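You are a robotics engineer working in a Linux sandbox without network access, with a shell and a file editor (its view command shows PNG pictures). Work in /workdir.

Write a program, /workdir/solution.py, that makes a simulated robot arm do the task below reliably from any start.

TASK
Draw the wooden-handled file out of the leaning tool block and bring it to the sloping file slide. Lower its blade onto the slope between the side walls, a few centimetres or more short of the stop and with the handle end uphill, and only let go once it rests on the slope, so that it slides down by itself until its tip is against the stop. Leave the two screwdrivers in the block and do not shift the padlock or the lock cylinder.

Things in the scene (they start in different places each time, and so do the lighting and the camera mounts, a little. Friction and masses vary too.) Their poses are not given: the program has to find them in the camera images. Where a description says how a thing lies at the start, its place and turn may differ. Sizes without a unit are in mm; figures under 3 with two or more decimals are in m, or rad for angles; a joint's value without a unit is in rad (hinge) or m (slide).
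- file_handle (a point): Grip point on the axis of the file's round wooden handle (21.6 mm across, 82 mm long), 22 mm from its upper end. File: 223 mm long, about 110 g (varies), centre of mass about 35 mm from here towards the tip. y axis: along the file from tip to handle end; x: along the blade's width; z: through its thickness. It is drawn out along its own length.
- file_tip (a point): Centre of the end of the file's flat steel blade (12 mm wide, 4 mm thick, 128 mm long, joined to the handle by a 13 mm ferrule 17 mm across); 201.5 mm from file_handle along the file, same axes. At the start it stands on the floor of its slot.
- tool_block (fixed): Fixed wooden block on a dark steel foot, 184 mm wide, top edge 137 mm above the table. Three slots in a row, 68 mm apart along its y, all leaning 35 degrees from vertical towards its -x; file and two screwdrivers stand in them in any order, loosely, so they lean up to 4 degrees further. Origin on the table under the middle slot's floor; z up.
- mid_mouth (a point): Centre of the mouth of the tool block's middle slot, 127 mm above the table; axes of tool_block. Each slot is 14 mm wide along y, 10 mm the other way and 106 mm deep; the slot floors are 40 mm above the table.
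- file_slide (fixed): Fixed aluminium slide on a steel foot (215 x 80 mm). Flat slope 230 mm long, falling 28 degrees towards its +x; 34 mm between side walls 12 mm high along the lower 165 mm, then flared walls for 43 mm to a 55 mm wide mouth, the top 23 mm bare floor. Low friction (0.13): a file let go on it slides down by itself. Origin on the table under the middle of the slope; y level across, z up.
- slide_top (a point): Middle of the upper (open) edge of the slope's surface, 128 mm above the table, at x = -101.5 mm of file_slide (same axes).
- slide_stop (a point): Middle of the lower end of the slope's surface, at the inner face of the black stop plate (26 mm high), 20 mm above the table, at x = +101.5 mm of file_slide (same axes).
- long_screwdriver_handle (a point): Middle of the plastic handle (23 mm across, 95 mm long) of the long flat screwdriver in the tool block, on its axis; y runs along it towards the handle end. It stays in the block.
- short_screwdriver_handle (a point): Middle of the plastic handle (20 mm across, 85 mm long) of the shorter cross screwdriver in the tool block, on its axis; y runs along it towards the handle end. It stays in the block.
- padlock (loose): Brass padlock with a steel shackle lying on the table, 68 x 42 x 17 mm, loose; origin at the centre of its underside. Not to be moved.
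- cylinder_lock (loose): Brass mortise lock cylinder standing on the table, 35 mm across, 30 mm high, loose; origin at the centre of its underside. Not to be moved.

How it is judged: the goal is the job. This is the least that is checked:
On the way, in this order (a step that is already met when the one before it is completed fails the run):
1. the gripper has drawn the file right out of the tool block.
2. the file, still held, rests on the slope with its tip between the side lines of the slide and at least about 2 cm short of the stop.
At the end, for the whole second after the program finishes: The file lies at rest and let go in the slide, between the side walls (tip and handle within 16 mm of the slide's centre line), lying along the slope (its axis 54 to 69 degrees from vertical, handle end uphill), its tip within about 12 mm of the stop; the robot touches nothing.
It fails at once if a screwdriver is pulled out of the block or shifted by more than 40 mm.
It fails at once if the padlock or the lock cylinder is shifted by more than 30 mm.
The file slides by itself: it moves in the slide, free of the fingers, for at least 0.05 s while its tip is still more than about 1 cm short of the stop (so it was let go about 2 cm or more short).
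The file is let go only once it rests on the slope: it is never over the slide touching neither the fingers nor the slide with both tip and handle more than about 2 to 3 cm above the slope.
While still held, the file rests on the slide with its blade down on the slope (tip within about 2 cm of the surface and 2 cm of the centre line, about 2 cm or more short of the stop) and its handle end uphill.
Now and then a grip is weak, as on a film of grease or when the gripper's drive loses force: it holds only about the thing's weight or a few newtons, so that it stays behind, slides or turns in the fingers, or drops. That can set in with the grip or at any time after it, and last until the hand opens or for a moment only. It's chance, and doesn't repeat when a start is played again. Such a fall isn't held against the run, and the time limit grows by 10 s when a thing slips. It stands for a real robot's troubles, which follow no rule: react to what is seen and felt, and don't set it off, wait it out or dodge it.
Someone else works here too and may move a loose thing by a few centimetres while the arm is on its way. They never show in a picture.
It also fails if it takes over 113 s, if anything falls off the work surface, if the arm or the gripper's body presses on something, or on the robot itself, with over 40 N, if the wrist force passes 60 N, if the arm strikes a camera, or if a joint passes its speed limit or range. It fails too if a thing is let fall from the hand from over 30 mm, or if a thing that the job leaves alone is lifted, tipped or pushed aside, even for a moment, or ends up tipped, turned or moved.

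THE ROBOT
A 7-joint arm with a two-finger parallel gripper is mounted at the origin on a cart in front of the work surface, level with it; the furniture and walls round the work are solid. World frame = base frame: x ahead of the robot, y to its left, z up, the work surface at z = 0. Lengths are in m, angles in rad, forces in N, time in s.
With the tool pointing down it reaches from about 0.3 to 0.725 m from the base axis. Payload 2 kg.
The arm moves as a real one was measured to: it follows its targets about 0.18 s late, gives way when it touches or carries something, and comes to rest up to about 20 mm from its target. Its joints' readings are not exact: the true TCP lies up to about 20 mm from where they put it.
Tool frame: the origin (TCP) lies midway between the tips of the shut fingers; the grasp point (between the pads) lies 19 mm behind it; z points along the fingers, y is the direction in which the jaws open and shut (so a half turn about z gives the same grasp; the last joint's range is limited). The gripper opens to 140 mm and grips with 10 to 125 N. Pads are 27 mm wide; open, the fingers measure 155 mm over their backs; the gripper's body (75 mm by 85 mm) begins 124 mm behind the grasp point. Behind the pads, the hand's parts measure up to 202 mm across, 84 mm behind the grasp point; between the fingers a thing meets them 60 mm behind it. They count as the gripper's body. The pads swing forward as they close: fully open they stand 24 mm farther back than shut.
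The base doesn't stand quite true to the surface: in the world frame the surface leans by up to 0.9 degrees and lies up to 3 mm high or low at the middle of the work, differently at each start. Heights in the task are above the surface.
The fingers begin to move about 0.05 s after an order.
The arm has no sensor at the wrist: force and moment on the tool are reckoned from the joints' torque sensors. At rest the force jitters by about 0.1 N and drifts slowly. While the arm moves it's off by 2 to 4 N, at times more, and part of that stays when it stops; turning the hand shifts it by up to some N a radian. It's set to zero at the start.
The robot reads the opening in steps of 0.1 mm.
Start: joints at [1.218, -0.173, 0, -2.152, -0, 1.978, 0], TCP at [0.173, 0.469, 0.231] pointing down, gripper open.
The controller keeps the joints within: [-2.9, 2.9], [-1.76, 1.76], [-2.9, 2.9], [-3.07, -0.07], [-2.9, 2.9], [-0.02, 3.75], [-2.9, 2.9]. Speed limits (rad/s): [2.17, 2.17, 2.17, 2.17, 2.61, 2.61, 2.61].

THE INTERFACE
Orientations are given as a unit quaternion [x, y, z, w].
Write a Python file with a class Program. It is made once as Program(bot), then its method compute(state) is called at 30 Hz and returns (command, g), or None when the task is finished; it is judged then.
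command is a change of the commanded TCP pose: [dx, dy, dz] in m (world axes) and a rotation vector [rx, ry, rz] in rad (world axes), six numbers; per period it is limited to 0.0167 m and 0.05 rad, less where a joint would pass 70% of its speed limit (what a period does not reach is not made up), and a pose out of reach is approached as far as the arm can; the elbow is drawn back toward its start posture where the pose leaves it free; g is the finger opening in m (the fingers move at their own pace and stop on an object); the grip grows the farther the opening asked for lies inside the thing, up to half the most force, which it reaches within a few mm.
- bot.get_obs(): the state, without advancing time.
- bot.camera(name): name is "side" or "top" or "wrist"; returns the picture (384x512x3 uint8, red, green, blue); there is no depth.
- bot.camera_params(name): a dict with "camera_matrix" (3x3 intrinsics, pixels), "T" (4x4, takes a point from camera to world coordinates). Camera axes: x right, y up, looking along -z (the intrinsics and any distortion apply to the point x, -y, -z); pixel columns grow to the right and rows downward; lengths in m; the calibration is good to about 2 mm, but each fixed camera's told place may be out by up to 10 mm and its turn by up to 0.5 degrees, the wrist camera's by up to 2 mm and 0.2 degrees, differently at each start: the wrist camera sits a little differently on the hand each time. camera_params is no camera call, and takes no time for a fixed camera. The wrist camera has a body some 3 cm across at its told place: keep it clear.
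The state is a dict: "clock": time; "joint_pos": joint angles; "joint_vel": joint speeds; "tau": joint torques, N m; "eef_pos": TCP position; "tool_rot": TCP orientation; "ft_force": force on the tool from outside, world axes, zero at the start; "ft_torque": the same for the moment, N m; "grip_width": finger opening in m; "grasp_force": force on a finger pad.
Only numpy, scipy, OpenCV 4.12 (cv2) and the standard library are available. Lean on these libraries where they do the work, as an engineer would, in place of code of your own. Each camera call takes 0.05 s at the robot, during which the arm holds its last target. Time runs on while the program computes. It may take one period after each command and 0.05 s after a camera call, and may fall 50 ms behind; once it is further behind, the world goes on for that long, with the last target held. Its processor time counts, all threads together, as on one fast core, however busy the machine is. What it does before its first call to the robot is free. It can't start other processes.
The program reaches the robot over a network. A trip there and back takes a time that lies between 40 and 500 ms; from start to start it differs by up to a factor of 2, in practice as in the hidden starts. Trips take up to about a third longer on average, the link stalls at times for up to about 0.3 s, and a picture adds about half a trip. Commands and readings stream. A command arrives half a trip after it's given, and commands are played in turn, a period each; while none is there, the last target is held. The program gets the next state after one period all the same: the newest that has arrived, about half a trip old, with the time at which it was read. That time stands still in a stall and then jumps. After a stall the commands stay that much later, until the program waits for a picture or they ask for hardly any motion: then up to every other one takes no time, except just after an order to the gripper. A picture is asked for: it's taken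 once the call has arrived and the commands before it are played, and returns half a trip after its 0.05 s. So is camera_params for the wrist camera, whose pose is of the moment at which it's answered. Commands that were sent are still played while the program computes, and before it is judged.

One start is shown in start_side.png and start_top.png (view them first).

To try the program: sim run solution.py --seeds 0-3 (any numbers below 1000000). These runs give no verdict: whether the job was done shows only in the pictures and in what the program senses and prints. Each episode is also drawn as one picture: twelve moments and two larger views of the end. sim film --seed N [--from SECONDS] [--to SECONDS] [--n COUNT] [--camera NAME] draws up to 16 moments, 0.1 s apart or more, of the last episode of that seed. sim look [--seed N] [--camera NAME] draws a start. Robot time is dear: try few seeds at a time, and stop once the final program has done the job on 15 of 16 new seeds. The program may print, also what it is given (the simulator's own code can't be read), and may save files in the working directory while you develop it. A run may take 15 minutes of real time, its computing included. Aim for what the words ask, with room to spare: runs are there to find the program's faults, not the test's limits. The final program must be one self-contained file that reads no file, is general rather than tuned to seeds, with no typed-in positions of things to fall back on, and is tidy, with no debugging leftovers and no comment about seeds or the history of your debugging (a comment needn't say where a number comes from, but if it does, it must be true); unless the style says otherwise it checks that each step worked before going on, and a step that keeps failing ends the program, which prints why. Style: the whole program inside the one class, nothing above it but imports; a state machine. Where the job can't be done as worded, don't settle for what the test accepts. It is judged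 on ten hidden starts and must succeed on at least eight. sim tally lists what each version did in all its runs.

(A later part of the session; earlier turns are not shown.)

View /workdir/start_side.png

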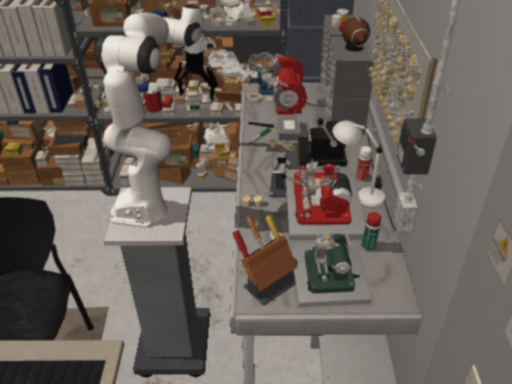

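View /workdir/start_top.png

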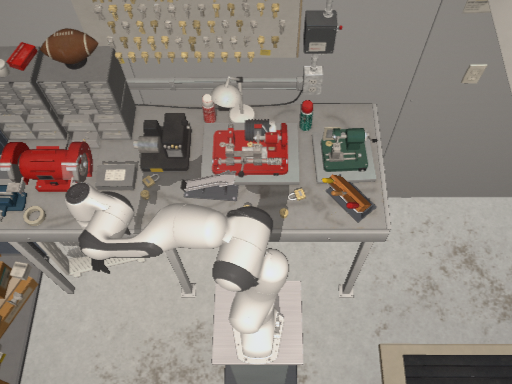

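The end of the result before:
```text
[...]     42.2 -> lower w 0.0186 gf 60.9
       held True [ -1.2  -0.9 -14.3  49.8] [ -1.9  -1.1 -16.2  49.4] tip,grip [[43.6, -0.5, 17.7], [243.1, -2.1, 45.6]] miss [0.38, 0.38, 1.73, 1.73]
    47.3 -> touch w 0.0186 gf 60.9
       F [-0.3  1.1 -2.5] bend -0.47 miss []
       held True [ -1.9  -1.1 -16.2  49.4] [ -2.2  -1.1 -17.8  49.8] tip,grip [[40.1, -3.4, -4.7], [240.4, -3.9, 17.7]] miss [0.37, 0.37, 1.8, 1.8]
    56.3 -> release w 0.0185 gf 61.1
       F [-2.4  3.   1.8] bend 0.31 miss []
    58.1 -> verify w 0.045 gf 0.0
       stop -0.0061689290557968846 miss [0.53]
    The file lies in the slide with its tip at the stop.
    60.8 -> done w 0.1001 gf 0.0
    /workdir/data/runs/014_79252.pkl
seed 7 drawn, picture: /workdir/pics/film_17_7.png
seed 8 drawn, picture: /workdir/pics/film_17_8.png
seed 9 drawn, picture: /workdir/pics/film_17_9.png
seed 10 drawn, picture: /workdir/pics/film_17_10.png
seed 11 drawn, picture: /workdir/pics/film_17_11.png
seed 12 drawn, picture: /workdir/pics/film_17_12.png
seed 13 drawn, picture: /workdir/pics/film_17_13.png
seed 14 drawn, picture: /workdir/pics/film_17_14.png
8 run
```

```bash
cd /workdir; python3 -m dev.show 10; python3 -c "
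from dev.show import *
trace(10,['grasp'],45)
for n in (9,13):
  d,P=load(n);k=d['V'][-2][3];P.slide=k['slide'];P.held=k['held']
  for s,st,g,tr,o in d['L'][::7]:
    if s in('lower','touch','release'):
      P.obs=st;print(s,round(st['clock'],1),(P.held_on_slope()*1e3).round().ravel(),np.degrees(st['joint_pos']).round(1),(tr[:3]*1e3).round(),round(P.bending(),2),round(st['ft_force']@P.slope_normal(),1),round(st['grasp_force']))
"
```

View /workdir/m.png

```text
grasp 22.11 [ 546. -322.  290.] [-59.8 -77.9   4. ] [-23.  -25.4  18.4] trim [0. 0. 0.] F [ 1.2 -0.9  2.6] [-0.42  0.06  0.21] 36.0 0
grasp 23.62 [ 547. -321.  198.] [-86.4  62.2  18.1] [-3.3 -8.2  4.6] trim [0. 0. 0.] F [-0.3 -0.3 10.1] [0.45 0.63 0.24] 36.0 3
grasp 25.12 [ 547. -321.  198.] [-88.3  68.4   9.9] [-0.3 -6.5  4.1] trim [ 25. -25.  -9.] F [-2.7  2.3 27.2] [4.52 3.33 0.6 ] 36.0 11
grasp 26.62 [ 547. -321.  198.] [-89.1  69.2   9. ] [ 0.9 -6.2  2.4] trim [ 25. -25. -24.] F [ 0.2 -1.2 33.2] [5.64 3.48 0.6 ] 36.0 12
grasp 36.62 [ 513. -306.  290.] [ 24.4 -51.7 -14.2] [ 3.2  2.1 15.5] trim [ 25. -25. -25.] F [ 0.9 -0.3  1. ] [-0.34 -0.01  0.12] 36.0 0
grasp 38.1 [ 509. -267.  253.] [ 61.6 -32.1  24.6] [1.7 5.  2.4] trim [ 25. -25. -25.] F [ 0.2  0.3 -1.7] [-0.33 -0.47 -0.06] 44.0 0
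grasp 39.62 [ 509. -267.  253.] [ 62.3 -33.6  41.4] [1.3 3.5 2.3] trim [-25.  25. -25.] F [-0.5  0.8 -0.5] [-0.35 -0.38 -0.13] 44.0 0
grasp 41.12 [ 509. -267.  253.] [ 75.6 -16.   52.1] [0.8 2.2 2.7] trim [-25.  25. -25.] F [ 0.4 -0.1 -0.5] [-0.22 -0.2   0.03] 44.0 0
grasp 43.47 [ 508. -266.  243.] [ 76.1 -16.7  61.7] [0.6 2.  2.9] trim [-25.  25. -25.] F [ 0.3 -0.5 -0.5] [-0.19 -0.21  0.07] 44.0 0
grasp 44.94 [ 508. -266.  243.] [ 76.2 -16.7  60.4] [0.6 2.1 2.7] trim [-25.  25. -25.] F [ 1.  -0.6 -0.1] [-0.18 -0.06  0.12] 44.0 0
grasp 46.46 [ 508. -266.  243.] [ 76.2 -16.7  60.4] [0.6 2.1 2.7] trim [-25.  25. -25.] F [ 1.1 -0.7 -0.2] [-0.17 -0.06  0.12] 44.0 0
grasp 47.97 [ 505. -261.  200.] [ 84.6 -23.6  89.9] [0.8 2.4 2.7] trim [-25.  25. -25.] F [-0.2  1.3  0.4] [-0.43 -0.14 -0.22] 44.0 0
grasp 49.46 [ 504. -260.  189.] [ 94.9 -26.3  70.3] [1.3 3.1 2.8] trim [-25.  25. -25.] F [0.1 0.3 0.2] [-0.31 -0.17 -0.04] 44.0 0
grasp 50.97 [ 504. -260.  189.] [ 94.9 -26.4  70.2] [1.3 3.1 2.8] trim [-25.  25. -25.] F [ 0.4  0.3 -0.2] [-0.32 -0.19 -0.07] 44.0 0
grasp 60.17 [ 509. -271.  290.] [  11.1 -164.1   11.1] [-1.5  0.8 18.1] trim [-25.  25. -25.] F [-0.3 -0.9 -0.8] [-0.24 -0.19  0.01] 44.0 0
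grasp 61.67 [ 509. -268.  247.] [22.6 12.  13.1] [-2.3 -0.3  2.8] trim [-25.  21. -25.] F [ 0.9 -0.6  0.3] [-0.06  0.08  0.11] 44.0 0
grasp 63.16 [ 509. -268.  247.] [18.1  1.9 13.1] [-0.8 -1.1  0.9] trim [-25.   7. -25.] F [ 2.   1.  -0.7] [-0.3   0.1  -0.16] 44.0 0
grasp 64.65 [ 509. -268.  247.] [20.8 -4.3 11.8] [ 0.5 -0.1  0.9] trim [-25.  11. -25.] F [1.3 1.8 1.5] [-0.46  0.35 -0.3 ] 44.0 0
grasp 66.99 [ 508. -269.  239.] [20.8 -1.7 12.4] [0.5 0.2 0.5] trim [-25.  12. -25.] F [ 2.8  0.6 -0.1] [-0.33  0.25 -0.08] 44.0 0
grasp 68.5 [ 508. -269.  239.] [22.8  0.5 11.6] [0.6 0.1 0.9] trim [-25.  14. -25.] F [1.  0.7 0.5] [-0.35  0.11 -0.11] 44.0 0
grasp 70.0 [ 508. -268.  235.] [24.1  1.7 15.8] [0.6 0.1 1.1] trim [-25.  11. -25.] F [1.2 0.3 0.4] [-0.28  0.11 -0.03] 44.0 0
grasp 71.5 [ 504. -262.  186.] [26.6 -2.7 37.7] [0.3 0.5 1.3] trim [-25.   8. -25.] F [1.1 0.3 0.6] [-0.28  0.11 -0.04] 44.0 0
grasp 72.99 [ 503. -262.  185.] [25.5 -5.  18.3] [-0.8 -0.3  1.3] trim [-25.  13. -25.] F [ 1.1 -0.3  3.7] [-0.75  0.22 -0.12] 44.0 1
grasp 74.5 [ 503. -262.  185.] [25.9 -4.3 18.3] [-0.8 -0.3  1.4] trim [-25.  18. -25.] F [ 0.8 -1.5  3.8] [-1.16  0.13 -0.07] 44.0 2
lower 39.7 [108.   3. 215. 308.   3. 238.] [  9.5   3.6   5.2 -87.    5.4  89.8 -79.6] [-5.  6.  2.] -0.51 -0.8 61
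lower 40.9 [108.   3. 215. 308.   3. 238.] [ 10.4   3.6   4.3 -87.    5.5  89.8 -79.7] [-4.  5.  2.] -0.49 -0.8 61
lower 41.1 [108.   3. 215. 308.   3. 238.] [ 10.4   3.6   4.3 -87.    5.5  89.8 -79.7] [-3.  4.  2.] -0.5 -0.8 61
lower 41.3 [108.   2. 215. 308.   3. 237.] [ 10.5   3.6   4.3 -87.1   5.5  89.9 -79.8] [-1.  3.  2.] -0.44 -1.0 61
lower 41.5 [106.  -1. 207. 306.   0. 229.] [ 10.5   3.2   3.9 -89.    5.5  91.9 -80.6] [-1.  2.  2.] -0.41 -1.1 61
lower 41.8 [ 98.  -3. 183. 298.  -2. 205.] [ 10.5   2.5   3.5 -93.4   5.5  95.9 -81.9] [-1.  1.  3.] -0.59 -0.4 61
lower 42.0 [ 90.  -3. 157. 290.  -3. 180.] [ 10.5   2.    3.  -98.    5.5 100.1 -83.1] [-2.  0.  3.] -0.26 -1.9 61
lower 42.2 [ 82.  -3. 133. 282.  -3. 156.] [  10.5    1.5    2.6 -102.2    5.5  104.1  -84.2] [-3. -0.  3.] -0.31 -1.1 61
lower 42.5 [ 73.  -1. 107. 273.  -2. 130.] [  10.5    1.3    2.3 -106.3    5.5  108.3  -85.2] [-3. -1.  3.] -0.01 -2.2 61
lower 42.7 [ 65.   1.  84. 265.  -0. 107.] [  10.5    1.3    2.  -109.9    5.5  112.   -86. ] [-3. -1.  3.] -0.35 -0.7 61
lower 43.0 [ 57.   3.  60. 257.   3.  84.] [  10.5    1.3    1.7 -113.5    5.5  115.7  -86.6] [-3. -1.  3.] -0.38 -1.8 61
lower 43.2 [ 49.   7.  38. 249.   7.  62.] [  10.5    1.5    1.5 -116.8    5.5  119.3  -87.1] [-2. -1.  3.] -0.35 -0.4 61
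lower 43.4 [ 44.   9.  24. 244.  10.  49.] [  10.5    2.     1.4 -118.3    5.5  121.2  -87.2] [ 1. -1.  3.] -0.35 -1.5 61
lower 43.6 [ 43.  10.  23. 243.  10.  47.] [  10.5    2.1    1.4 -118.4    5.5  121.3  -87.2] [ 3. -0.  3.] -0.34 -0.9 61
lower 43.9 [ 43.  10.  23. 243.  10.  48.] [  10.6    2.1    1.4 -118.4    5.5  121.3  -87.2] [ 6. -0.  3.] -0.31 -0.8 61
lower 44.1 [ 42.  10.  23. 242.  10.  48.] [  10.6    2.1    1.4 -118.4    5.5  121.3  -87.2] [ 8. -0.  3.] -0.37 -0.7 61
lower 44.4 [ 42.  10.  22. 242.   9.  47.] [  10.7    2.3    1.4 -118.2    5.3  121.3  -87.2] [ 8. -0.  3.] -0.48 -0.7 61
lower 44.6 [ 42.   7.  21. 242.   6.  47.] [  10.7    2.7    1.4 -117.7    5.1  121.3  -87.2] [ 8. -0.  3.] -0.34 -1.4 61
lower 44.8 [ 42.   4.  21. 242.   3.  47.] [  10.8    3.2    1.4 -117.1    5.   121.3  -87.2] [ 8. -0.  3.] -0.39 -0.7 61
touch 45.9 [ 42.   2.  20. 242.   1.  47.] [  10.9    3.5    1.3 -116.8    4.9  121.3  -87.2] [ 8. -0.  3.] -0.31 -0.6 61
touch 46.1 [ 42.   2.  20. 242.   1.  47.] [  10.9    3.5    1.3 -116.8    4.9  121.3  -87.2] [ 8. -0.  3.] -0.31 -0.7 61
touch 46.4 [ 42.   2.  20. 242.   1.  47.] [  10.9    3.5    1.3 -116.8    4.9  121.3  -87.2] [ 8. -0.  3.] -0.3 -0.7 61
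touch 46.6 [ 42.   2.  20. 242.   1.  46.] [  10.9    3.6    1.3 -116.8    4.9  121.3  -87.2] [ 8. -0.  3.] -0.45 0.0 61
touch 46.8 [ 42.   3.  18. 242.   1.  44.] [  10.9    3.8    1.2 -116.8    4.9  121.3  -87.2] [ 8. -0.  3.] -0.45 -0.0 61
touch 47.0 [ 42.   3.  16. 242.   2.  43.] [  10.9    3.9    1.2 -116.8    4.9  121.3  -87.2] [ 9. -0.  4.] -0.56 0.2 61
touch 47.3 [ 42.   3.  16. 242.   2.  43.] [  10.9    3.9    1.2 -116.8    4.9  121.3  -87.2] [ 9. -0.  4.] -0.56 0.3 61
touch 47.5 [ 42.   3.  16. 242.   2.  43.] [  10.9    3.9    1.1 -116.8    4.9  121.3  -87.2] [10. -0.  4.] -0.59 0.3 61
touch 47.7 [ 42.   2.  16. 242.   1.  43.] [  10.9    4.     1.1 -116.7    4.9  121.3  -87.2] [10. -0.  4.] -0.59 0.4 61
touch 48.0 [ 42.   1.  16. 242.   0.  42.] [  10.9    4.1    1.1 -116.5    4.9  121.3  -87.2] [10. -0.  4.] -0.7 0.9 61
touch 48.2 [ 42.   1.  14. 242.   0.  41.] [  10.9    4.3    1.  -116.5    4.9  121.3  -87.2] [11. -0.  4.] -0.68 0.3 61
touch 48.5 [ 42.   1.  12. 242.   0.  38.] [  10.9    4.6    0.9 -116.4    4.9  121.3  -87.2] [11.  0.  4.] -0.57 -0.4 61
touch 48.7 [ 42.   2.   9. 242.   1.  36.] [  10.9    4.8    0.8 -116.4    4.9  121.3  -87.2] [11.  0.  4.] -0.44 -0.7 61
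touch 48.9 [ 42.   2.   7. 242.   1.  34.] [  10.9    5.     0.7 -116.4    4.9  121.3  -87.2] [11.  0.  4.] -0.34 -0.9 61
touch 49.2 [ 42.   2.   5. 242.   1.  32.] [  10.9    5.1    0.6 -116.4    4.9  121.3  -87.2] [12.  0.  4.] -0.37 -1.0 61
touch 49.4 [ 42.   1.   3. 242.   0.  30.] [  10.9    5.3    0.5 -116.4    4.9  121.6  -87.2] [12.  0.  4.] -0.53 -0.4 61
touch 49.6 [ 42.  -1.   1. 242.  -1.  28.] [  10.9    5.6    0.4 -116.4    4.9  121.8  -87.2] [12.  0.  4.] -0.68 0.1 61
touch 49.9 [ 42.  -2.  -1. 242.  -2.  26.] [  10.9    5.8    0.3 -116.4    4.9  122.2  -87.2] [11.  0.  4.] -0.65 0.1 61
touch 50.1 [ 42.  -4.  -3. 242.  -4.  25.] [  10.9    6.     0.2 -116.4    4.9  122.5  -87.2] [11.  0.  4.] -0.55 -0.4 61
touch 50.3 [ 42.  -6.  -4. 242.  -5.  23.] [  10.9    6.2    0.2 -116.4    4.9  122.8  -87.2] [10.  0.  3.] -0.55 -0.6 61
touch 50.6 [ 42.  -7.  -6. 242.  -6.  21.] [  10.9    6.3    0.1 -116.5    4.9  123.1  -87.2] [ 8. -0.  3.] -0.48 0.7 61
touch 50.8 [ 42.  -8.  -7. 241.  -6.  20.] [  10.9    6.3    0.1 -116.7    4.9  123.3  -87.2] [ 7. -1.  3.] -0.22 1.4 61
touch 51.0 [ 42.  -8.  -8. 241.  -6.  19.] [  10.8    6.3    0.1 -116.9    4.9  123.6  -87.2] [ 7. -1.  3.] 0.2 1.6 61
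touch 51.2 [ 41.  -8.  -9. 241.  -6.  18.] [  10.7    6.3    0.1 -117.1    5.1  124.   -87.5] [ 7. -1.  3.] 0.38 2.2 61
touch 51.5 [ 41.  -8. -10. 241.  -6.  16.] [  10.6    6.3    0.1 -117.4    5.4  124.4  -87.9] [ 7. -1.  3.] 0.51 2.8 61
release 52.6 [ 41.  -8. -10. 240.  -6.  15.] [  10.5    6.3    0.1 -117.4    5.5  124.5  -88.1] [ 7. -1.  3.] 0.44 2.9 61
release 52.8 [ 41.  -8. -10. 240.  -6.  15.] [  10.5    6.3    0.1 -117.4    5.5  124.5  -88.1] [ 7. -1.  3.] 0.45 2.9 61
release 53.0 [ 41.  -7. -12. 241.  -5.  14.] [  10.5    6.3    0.1 -117.6    5.5  124.5  -88.1] [ 7. -1.  3.] -0.36 0.0 0
release 53.3 [ 42.  -7. -13. 242.  -5.  13.] [  10.3    6.3    0.1 -117.7    5.5  124.5  -88.2] [ 7. -1.  3.] -0.31 -1.0 0
release 53.5 [ 44.  -9.  -9. 244.  -6.  17.] [  10.3    5.8    0.1 -117.7    5.5  124.5  -88.2] [ 7. -1.  3.] -0.28 -1.0 0
release 53.7 [ 45. -10.  -7. 245.  -7.  19.] [  10.3    5.6    0.1 -117.7    5.5  124.5  -88.2] [ 7. -1.  3.] -0.32 -0.9 0
release 54.0 [ 45. -10.  -7. 245.  -7.  19.] [  10.3    5.6    0.1 -117.7    5.5  124.5  -88.2] [ 7. -1.  3.] -0.32 -0.8 0
lower 43.3 [103.  -1. 214. 304.   2. 235.] [ 10.7   2.8   6.5 -88.6   5.1  93.  -58.8] [-1.  9.  3.] -0.72 0.0 61
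lower 43.5 [103.  -1. 214. 304.   2. 235.] [ 10.7   2.8   6.5 -88.6   5.1  93.  -58.8] [-2.  7.  4.] -0.71 0.0 61
lower 43.7 [103.  -1. 213. 304.   1. 235.] [ 10.7   2.8   6.5 -88.7   5.1  93.1 -58.9] [-2.  5.  4.] -0.79 0.4 61
lower 44.0 [102.  -2. 207. 302.  -0. 228.] [ 10.9   2.3   6.  -90.2   5.1  94.5 -59.6] [-3.  4.  4.] -0.57 0.2 61
lower 44.2 [ 95.  -3. 188. 295.  -2. 209.] [ 11.1   1.5   5.4 -94.3   5.1  97.9 -60.8] [-4.  2.  4.] -0.86 1.1 61
lower 44.4 [ 87.  -2. 160. 287.  -2. 181.] [ 11.3   0.7   4.8 -99.4   5.1 102.1 -62.1] [-5.  1.  4.] -0.48 -0.3 61
lower 44.7 [ 79.  -1. 134. 280.  -2. 156.] [  11.5   -0.     4.3 -104.     5.1  106.2  -63.2] [-6.  0.  5.] -0.39 -1.2 61
lower 44.9 [ 72.   1. 109. 272.  -0. 131.] [  11.6   -0.4    3.8 -108.3    5.1  110.   -64.2] [-6. -0.  5.] -0.65 0.1 61
lower 45.1 [ 64.   3.  83. 264.   1. 106.] [  11.8   -0.5    3.4 -112.1    5.1  113.8  -65. ] [-6. -0.  5.] -0.84 1.1 61
lower 45.4 [ 57.   5.  59. 257.   4.  82.] [  11.9   -0.5    3.1 -115.8    5.1  117.5  -65.5] [-6. -0.  5.] -0.53 -0.7 61
lower 45.6 [ 51.   9.  37. 251.   8.  60.] [  12.    -0.5    2.8 -119.1    5.1  120.9  -65.9] [-4. -0.  5.] -0.31 -1.6 61
lower 45.8 [ 47.  11.  23. 247.  10.  47.] [  12.1   -0.3    2.6 -120.8    5.1  122.7  -66. ] [-1.  0.  5.] -0.42 -1.4 61
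lower 46.1 [ 46.  12.  23. 246.  11.  46.] [  12.3   -0.2    2.5 -120.9    5.1  122.9  -66. ] [1. 1. 5.] -0.52 -0.4 61
lower 46.3 [ 46.  12.  22. 246.  11.  46.] [  12.4   -0.2    2.4 -120.9    5.   122.9  -66. ] [4. 1. 4.] -0.52 -0.4 61
lower 46.5 [ 46.  12.  21. 246.  11.  46.] [  12.6   -0.2    2.3 -120.9    4.8  122.9  -66. ] [7. 1. 4.] -0.51 -0.3 61
lower 46.8 [ 46.  12.  20. 246.  10.  45.] [  12.7    0.1    2.2 -120.7    4.6  122.9  -66. ] [7. 1. 4.] -0.58 0.1 61
lower 47.0 [ 45.   8.  19. 244.   6.  45.] [  12.8    0.7    2.1 -120.1    4.4  122.9  -66. ] [7. 1. 4.] -0.61 0.3 61
lower 47.2 [ 43.   5.  19. 243.   3.  45.] [  13.     1.3    2.  -119.5    4.2  122.9  -66. ] [7. 1. 4.] -0.22 -1.3 61
touch 48.3 [ 42.   3.  19. 242.   1.  45.] [  13.3    1.6    1.7 -119.1    4.2  122.9  -66. ] [7. 1. 4.] -0.25 -1.1 61
touch 48.5 [ 42.   3.  19. 242.   1.  45.] [  13.3    1.6    1.7 -119.1    4.2  122.9  -66. ] [7. 1. 4.] -0.26 -1.1 61
touch 48.8 [ 42.   3.  19. 242.   1.  45.] [  13.3    1.6    1.7 -119.1    4.2  122.9  -66. ] [7. 1. 4.] -0.24 -1.1 61
touch 49.0 [ 42.   3.  19. 242.   1.  45.] [  13.3    1.6    1.6 -119.1    4.2  122.9  -66. ] [7. 1. 4.] -0.29 -0.9 61
touch 49.2 [ 43.   3.  18. 242.   1.  44.] [  13.3    1.7    1.6 -119.1    4.2  122.9  -66. ] [8. 1. 4.] -0.31 -0.7 61
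touch 49.5 [ 43.   3.  17. 242.   1.  43.] [  13.3    1.8    1.5 -119.1    4.2  122.9  -66. ] [8. 1. 4.] -0.29 -1.0 61
touch 49.7 [ 43.   3.  17. 242.   1.  43.] [  13.4    1.8    1.4 -119.1    4.2  122.9  -66. ] [9. 1. 5.] -0.3 -0.9 61
touch 49.9 [ 43.   3.  17. 242.   1.  43.] [  13.4    1.8    1.4 -119.1    4.2  122.9  -66. ] [9. 2. 5.] -0.35 -0.6 61
touch 50.2 [ 43.   3.  16. 242.   1.  42.] [  13.5    1.8    1.3 -119.1    4.2  122.9  -66. ] [9. 2. 5.] -0.3 -0.8 61
touch 50.4 [ 42.   2.  17. 242.  -0.  43.] [  13.5    1.9    1.3 -118.9    4.2  122.9  -66. ] [10.  2.  5.] -0.39 -0.6 61
touch 50.6 [ 42.   0.  17. 242.  -1.  43.] [  13.5    2.1    1.3 -118.7    4.2  122.9  -65.9] [9. 2. 5.] -0.29 -1.1 61
touch 50.9 [ 42.  -1.  18. 242.  -2.  44.] [  13.6    2.2    1.2 -118.6    4.2  122.9  -65.7] [9. 2. 5.] -0.37 -0.9 61
touch 51.1 [ 41.  -2.  17. 241.  -2.  43.] [  13.6    2.3    1.2 -118.5    4.2  122.9  -65.5] [9. 2. 5.] -0.5 -0.3 61
touch 51.3 [ 42.  -2.  15. 241.  -2.  42.] [  13.6    2.4    1.1 -118.5    4.2  122.9  -65.4] [8. 2. 5.] -0.5 -0.3 61
touch 51.6 [ 42.  -2.  13. 241.  -2.  40.] [  13.6    2.6    1.  -118.5    4.2  122.9  -65.4] [8. 2. 5.] -0.62 0.0 61
touch 51.8 [ 42.  -2.  11. 242.  -2.  38.] [  13.6    2.7    0.9 -118.5    4.2  122.9  -65.4] [7. 2. 6.] -0.54 -0.5 61
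touch 52.0 [ 42.  -2.   9. 242.  -2.  36.] [  13.6    2.9    0.8 -118.5    4.2  122.9  -65.4] [7. 3. 6.] -0.43 -1.0 61
touch 52.3 [ 42.  -2.   7. 242.  -2.  35.] [  13.6    3.     0.8 -118.5    4.2  122.9  -65.4] [6. 3. 5.] -0.51 -0.5 61
touch 52.5 [ 42.  -2.   6. 242.  -2.  33.] [  13.6    3.2    0.7 -118.5    4.2  122.9  -65.4] [6. 2. 5.] -0.49 -0.8 61
touch 52.7 [ 42.  -2.   4. 242.  -2.  32.] [  13.6    3.3    0.6 -118.5    4.2  122.9  -65.4] [5. 2. 4.] -0.43 -0.7 61
touch 53.0 [ 42.  -2.   2. 242.  -2.  29.] [  13.6    3.3    0.6 -118.9    4.2  123.3  -65.4] [4. 2. 4.] -0.57 -0.2 61
touch 53.2 [ 41.  -2.  -1. 241.  -2.  26.] [  13.6    3.3    0.5 -119.4    4.2  123.8  -65.4] [4. 2. 3.] -0.52 -0.3 61
touch 53.4 [ 41.  -3.  -5. 240.  -2.  23.] [  13.6    3.3    0.4 -119.9    4.2  124.5  -65.4] [4. 1. 3.] -0.66 0.4 61
touch 53.7 [ 40.  -4.  -6. 239.  -2.  21.] [  13.6    3.3    0.4 -120.3    4.2  125.1  -65.4] [3. 1. 3.] -0.53 2.2 61
touch 53.9 [ 39.  -6.  -7. 239.  -3.  20.] [  13.6    3.3    0.4 -120.6    4.2  125.8  -65.4] [2. 0. 3.] -0.3 2.8 61
touch 54.1 [ 38.  -8.  -8. 238.  -4.  18.] [  13.6    3.3    0.4 -120.9    4.2  126.4  -65.4] [ 1. -1.  3.] -0.01 3.1 61
touch 54.4 [ 38.  -9.  -9. 237.  -5.  17.] [  13.6    3.3    0.4 -121.2    4.2  126.8  -65.5] [ 1. -1.  3.] 0.18 3.9 61
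touch 54.6 [ 37.  -9. -10. 237.  -6.  16.] [  13.6    3.3    0.2 -121.4    4.3  127.3  -65.9] [ 1. -1.  3.] 0.25 4.8 61
touch 54.8 [ 37.  -9. -11. 237.  -6.  14.] [  13.6    3.2    0.1 -121.7    4.5  127.6  -66.3] [ 1. -1.  3.] 0.66 4.1 61
release 55.9 [ 37.  -9. -10. 237.  -6.  14.] [  13.6    3.2    0.1 -121.8    4.6  127.7  -66.4] [ 1. -1.  3.] 0.64 4.2 61
release 56.1 [ 37.  -9. -10. 237.  -6.  14.] [  13.6    3.2    0.1 -121.8    4.6  127.7  -66.4] [ 1. -1.  3.] 0.63 4.1 61
release 56.4 [ 38.  -7. -14. 238.  -4.  11.] [  13.6    3.2   -0.  -122.1    4.6  127.7  -66.4] [ 1. -1.  3.] -0.46 0.8 0
release 56.6 [ 40.  -7. -15. 240.  -4.  10.] [  13.5    3.1   -0.2 -122.3    4.6  127.7  -66.6] [ 1. -1.  3.] -0.39 0.4 0
release 56.8 [ 43. -10.  -8. 243.  -6.  17.] [  13.5    2.3   -0.2 -122.3    4.6  127.7  -66.6] [ 1. -1.  3.] 0.04 -0.8 0
release 57.1 [ 43. -11.  -5. 243.  -7.  19.] [  13.5    2.1   -0.2 -122.3    4.6  127.7  -66.6] [ 1. -1.  3.] -0.4 0.7 0
release 57.3 [ 43. -11.  -5. 243.  -7.  19.] [  13.5    2.1   -0.2 -122.3    4.6  127.7  -66.6] [ 1. -1.  3.] -0.42 1.0 0
```

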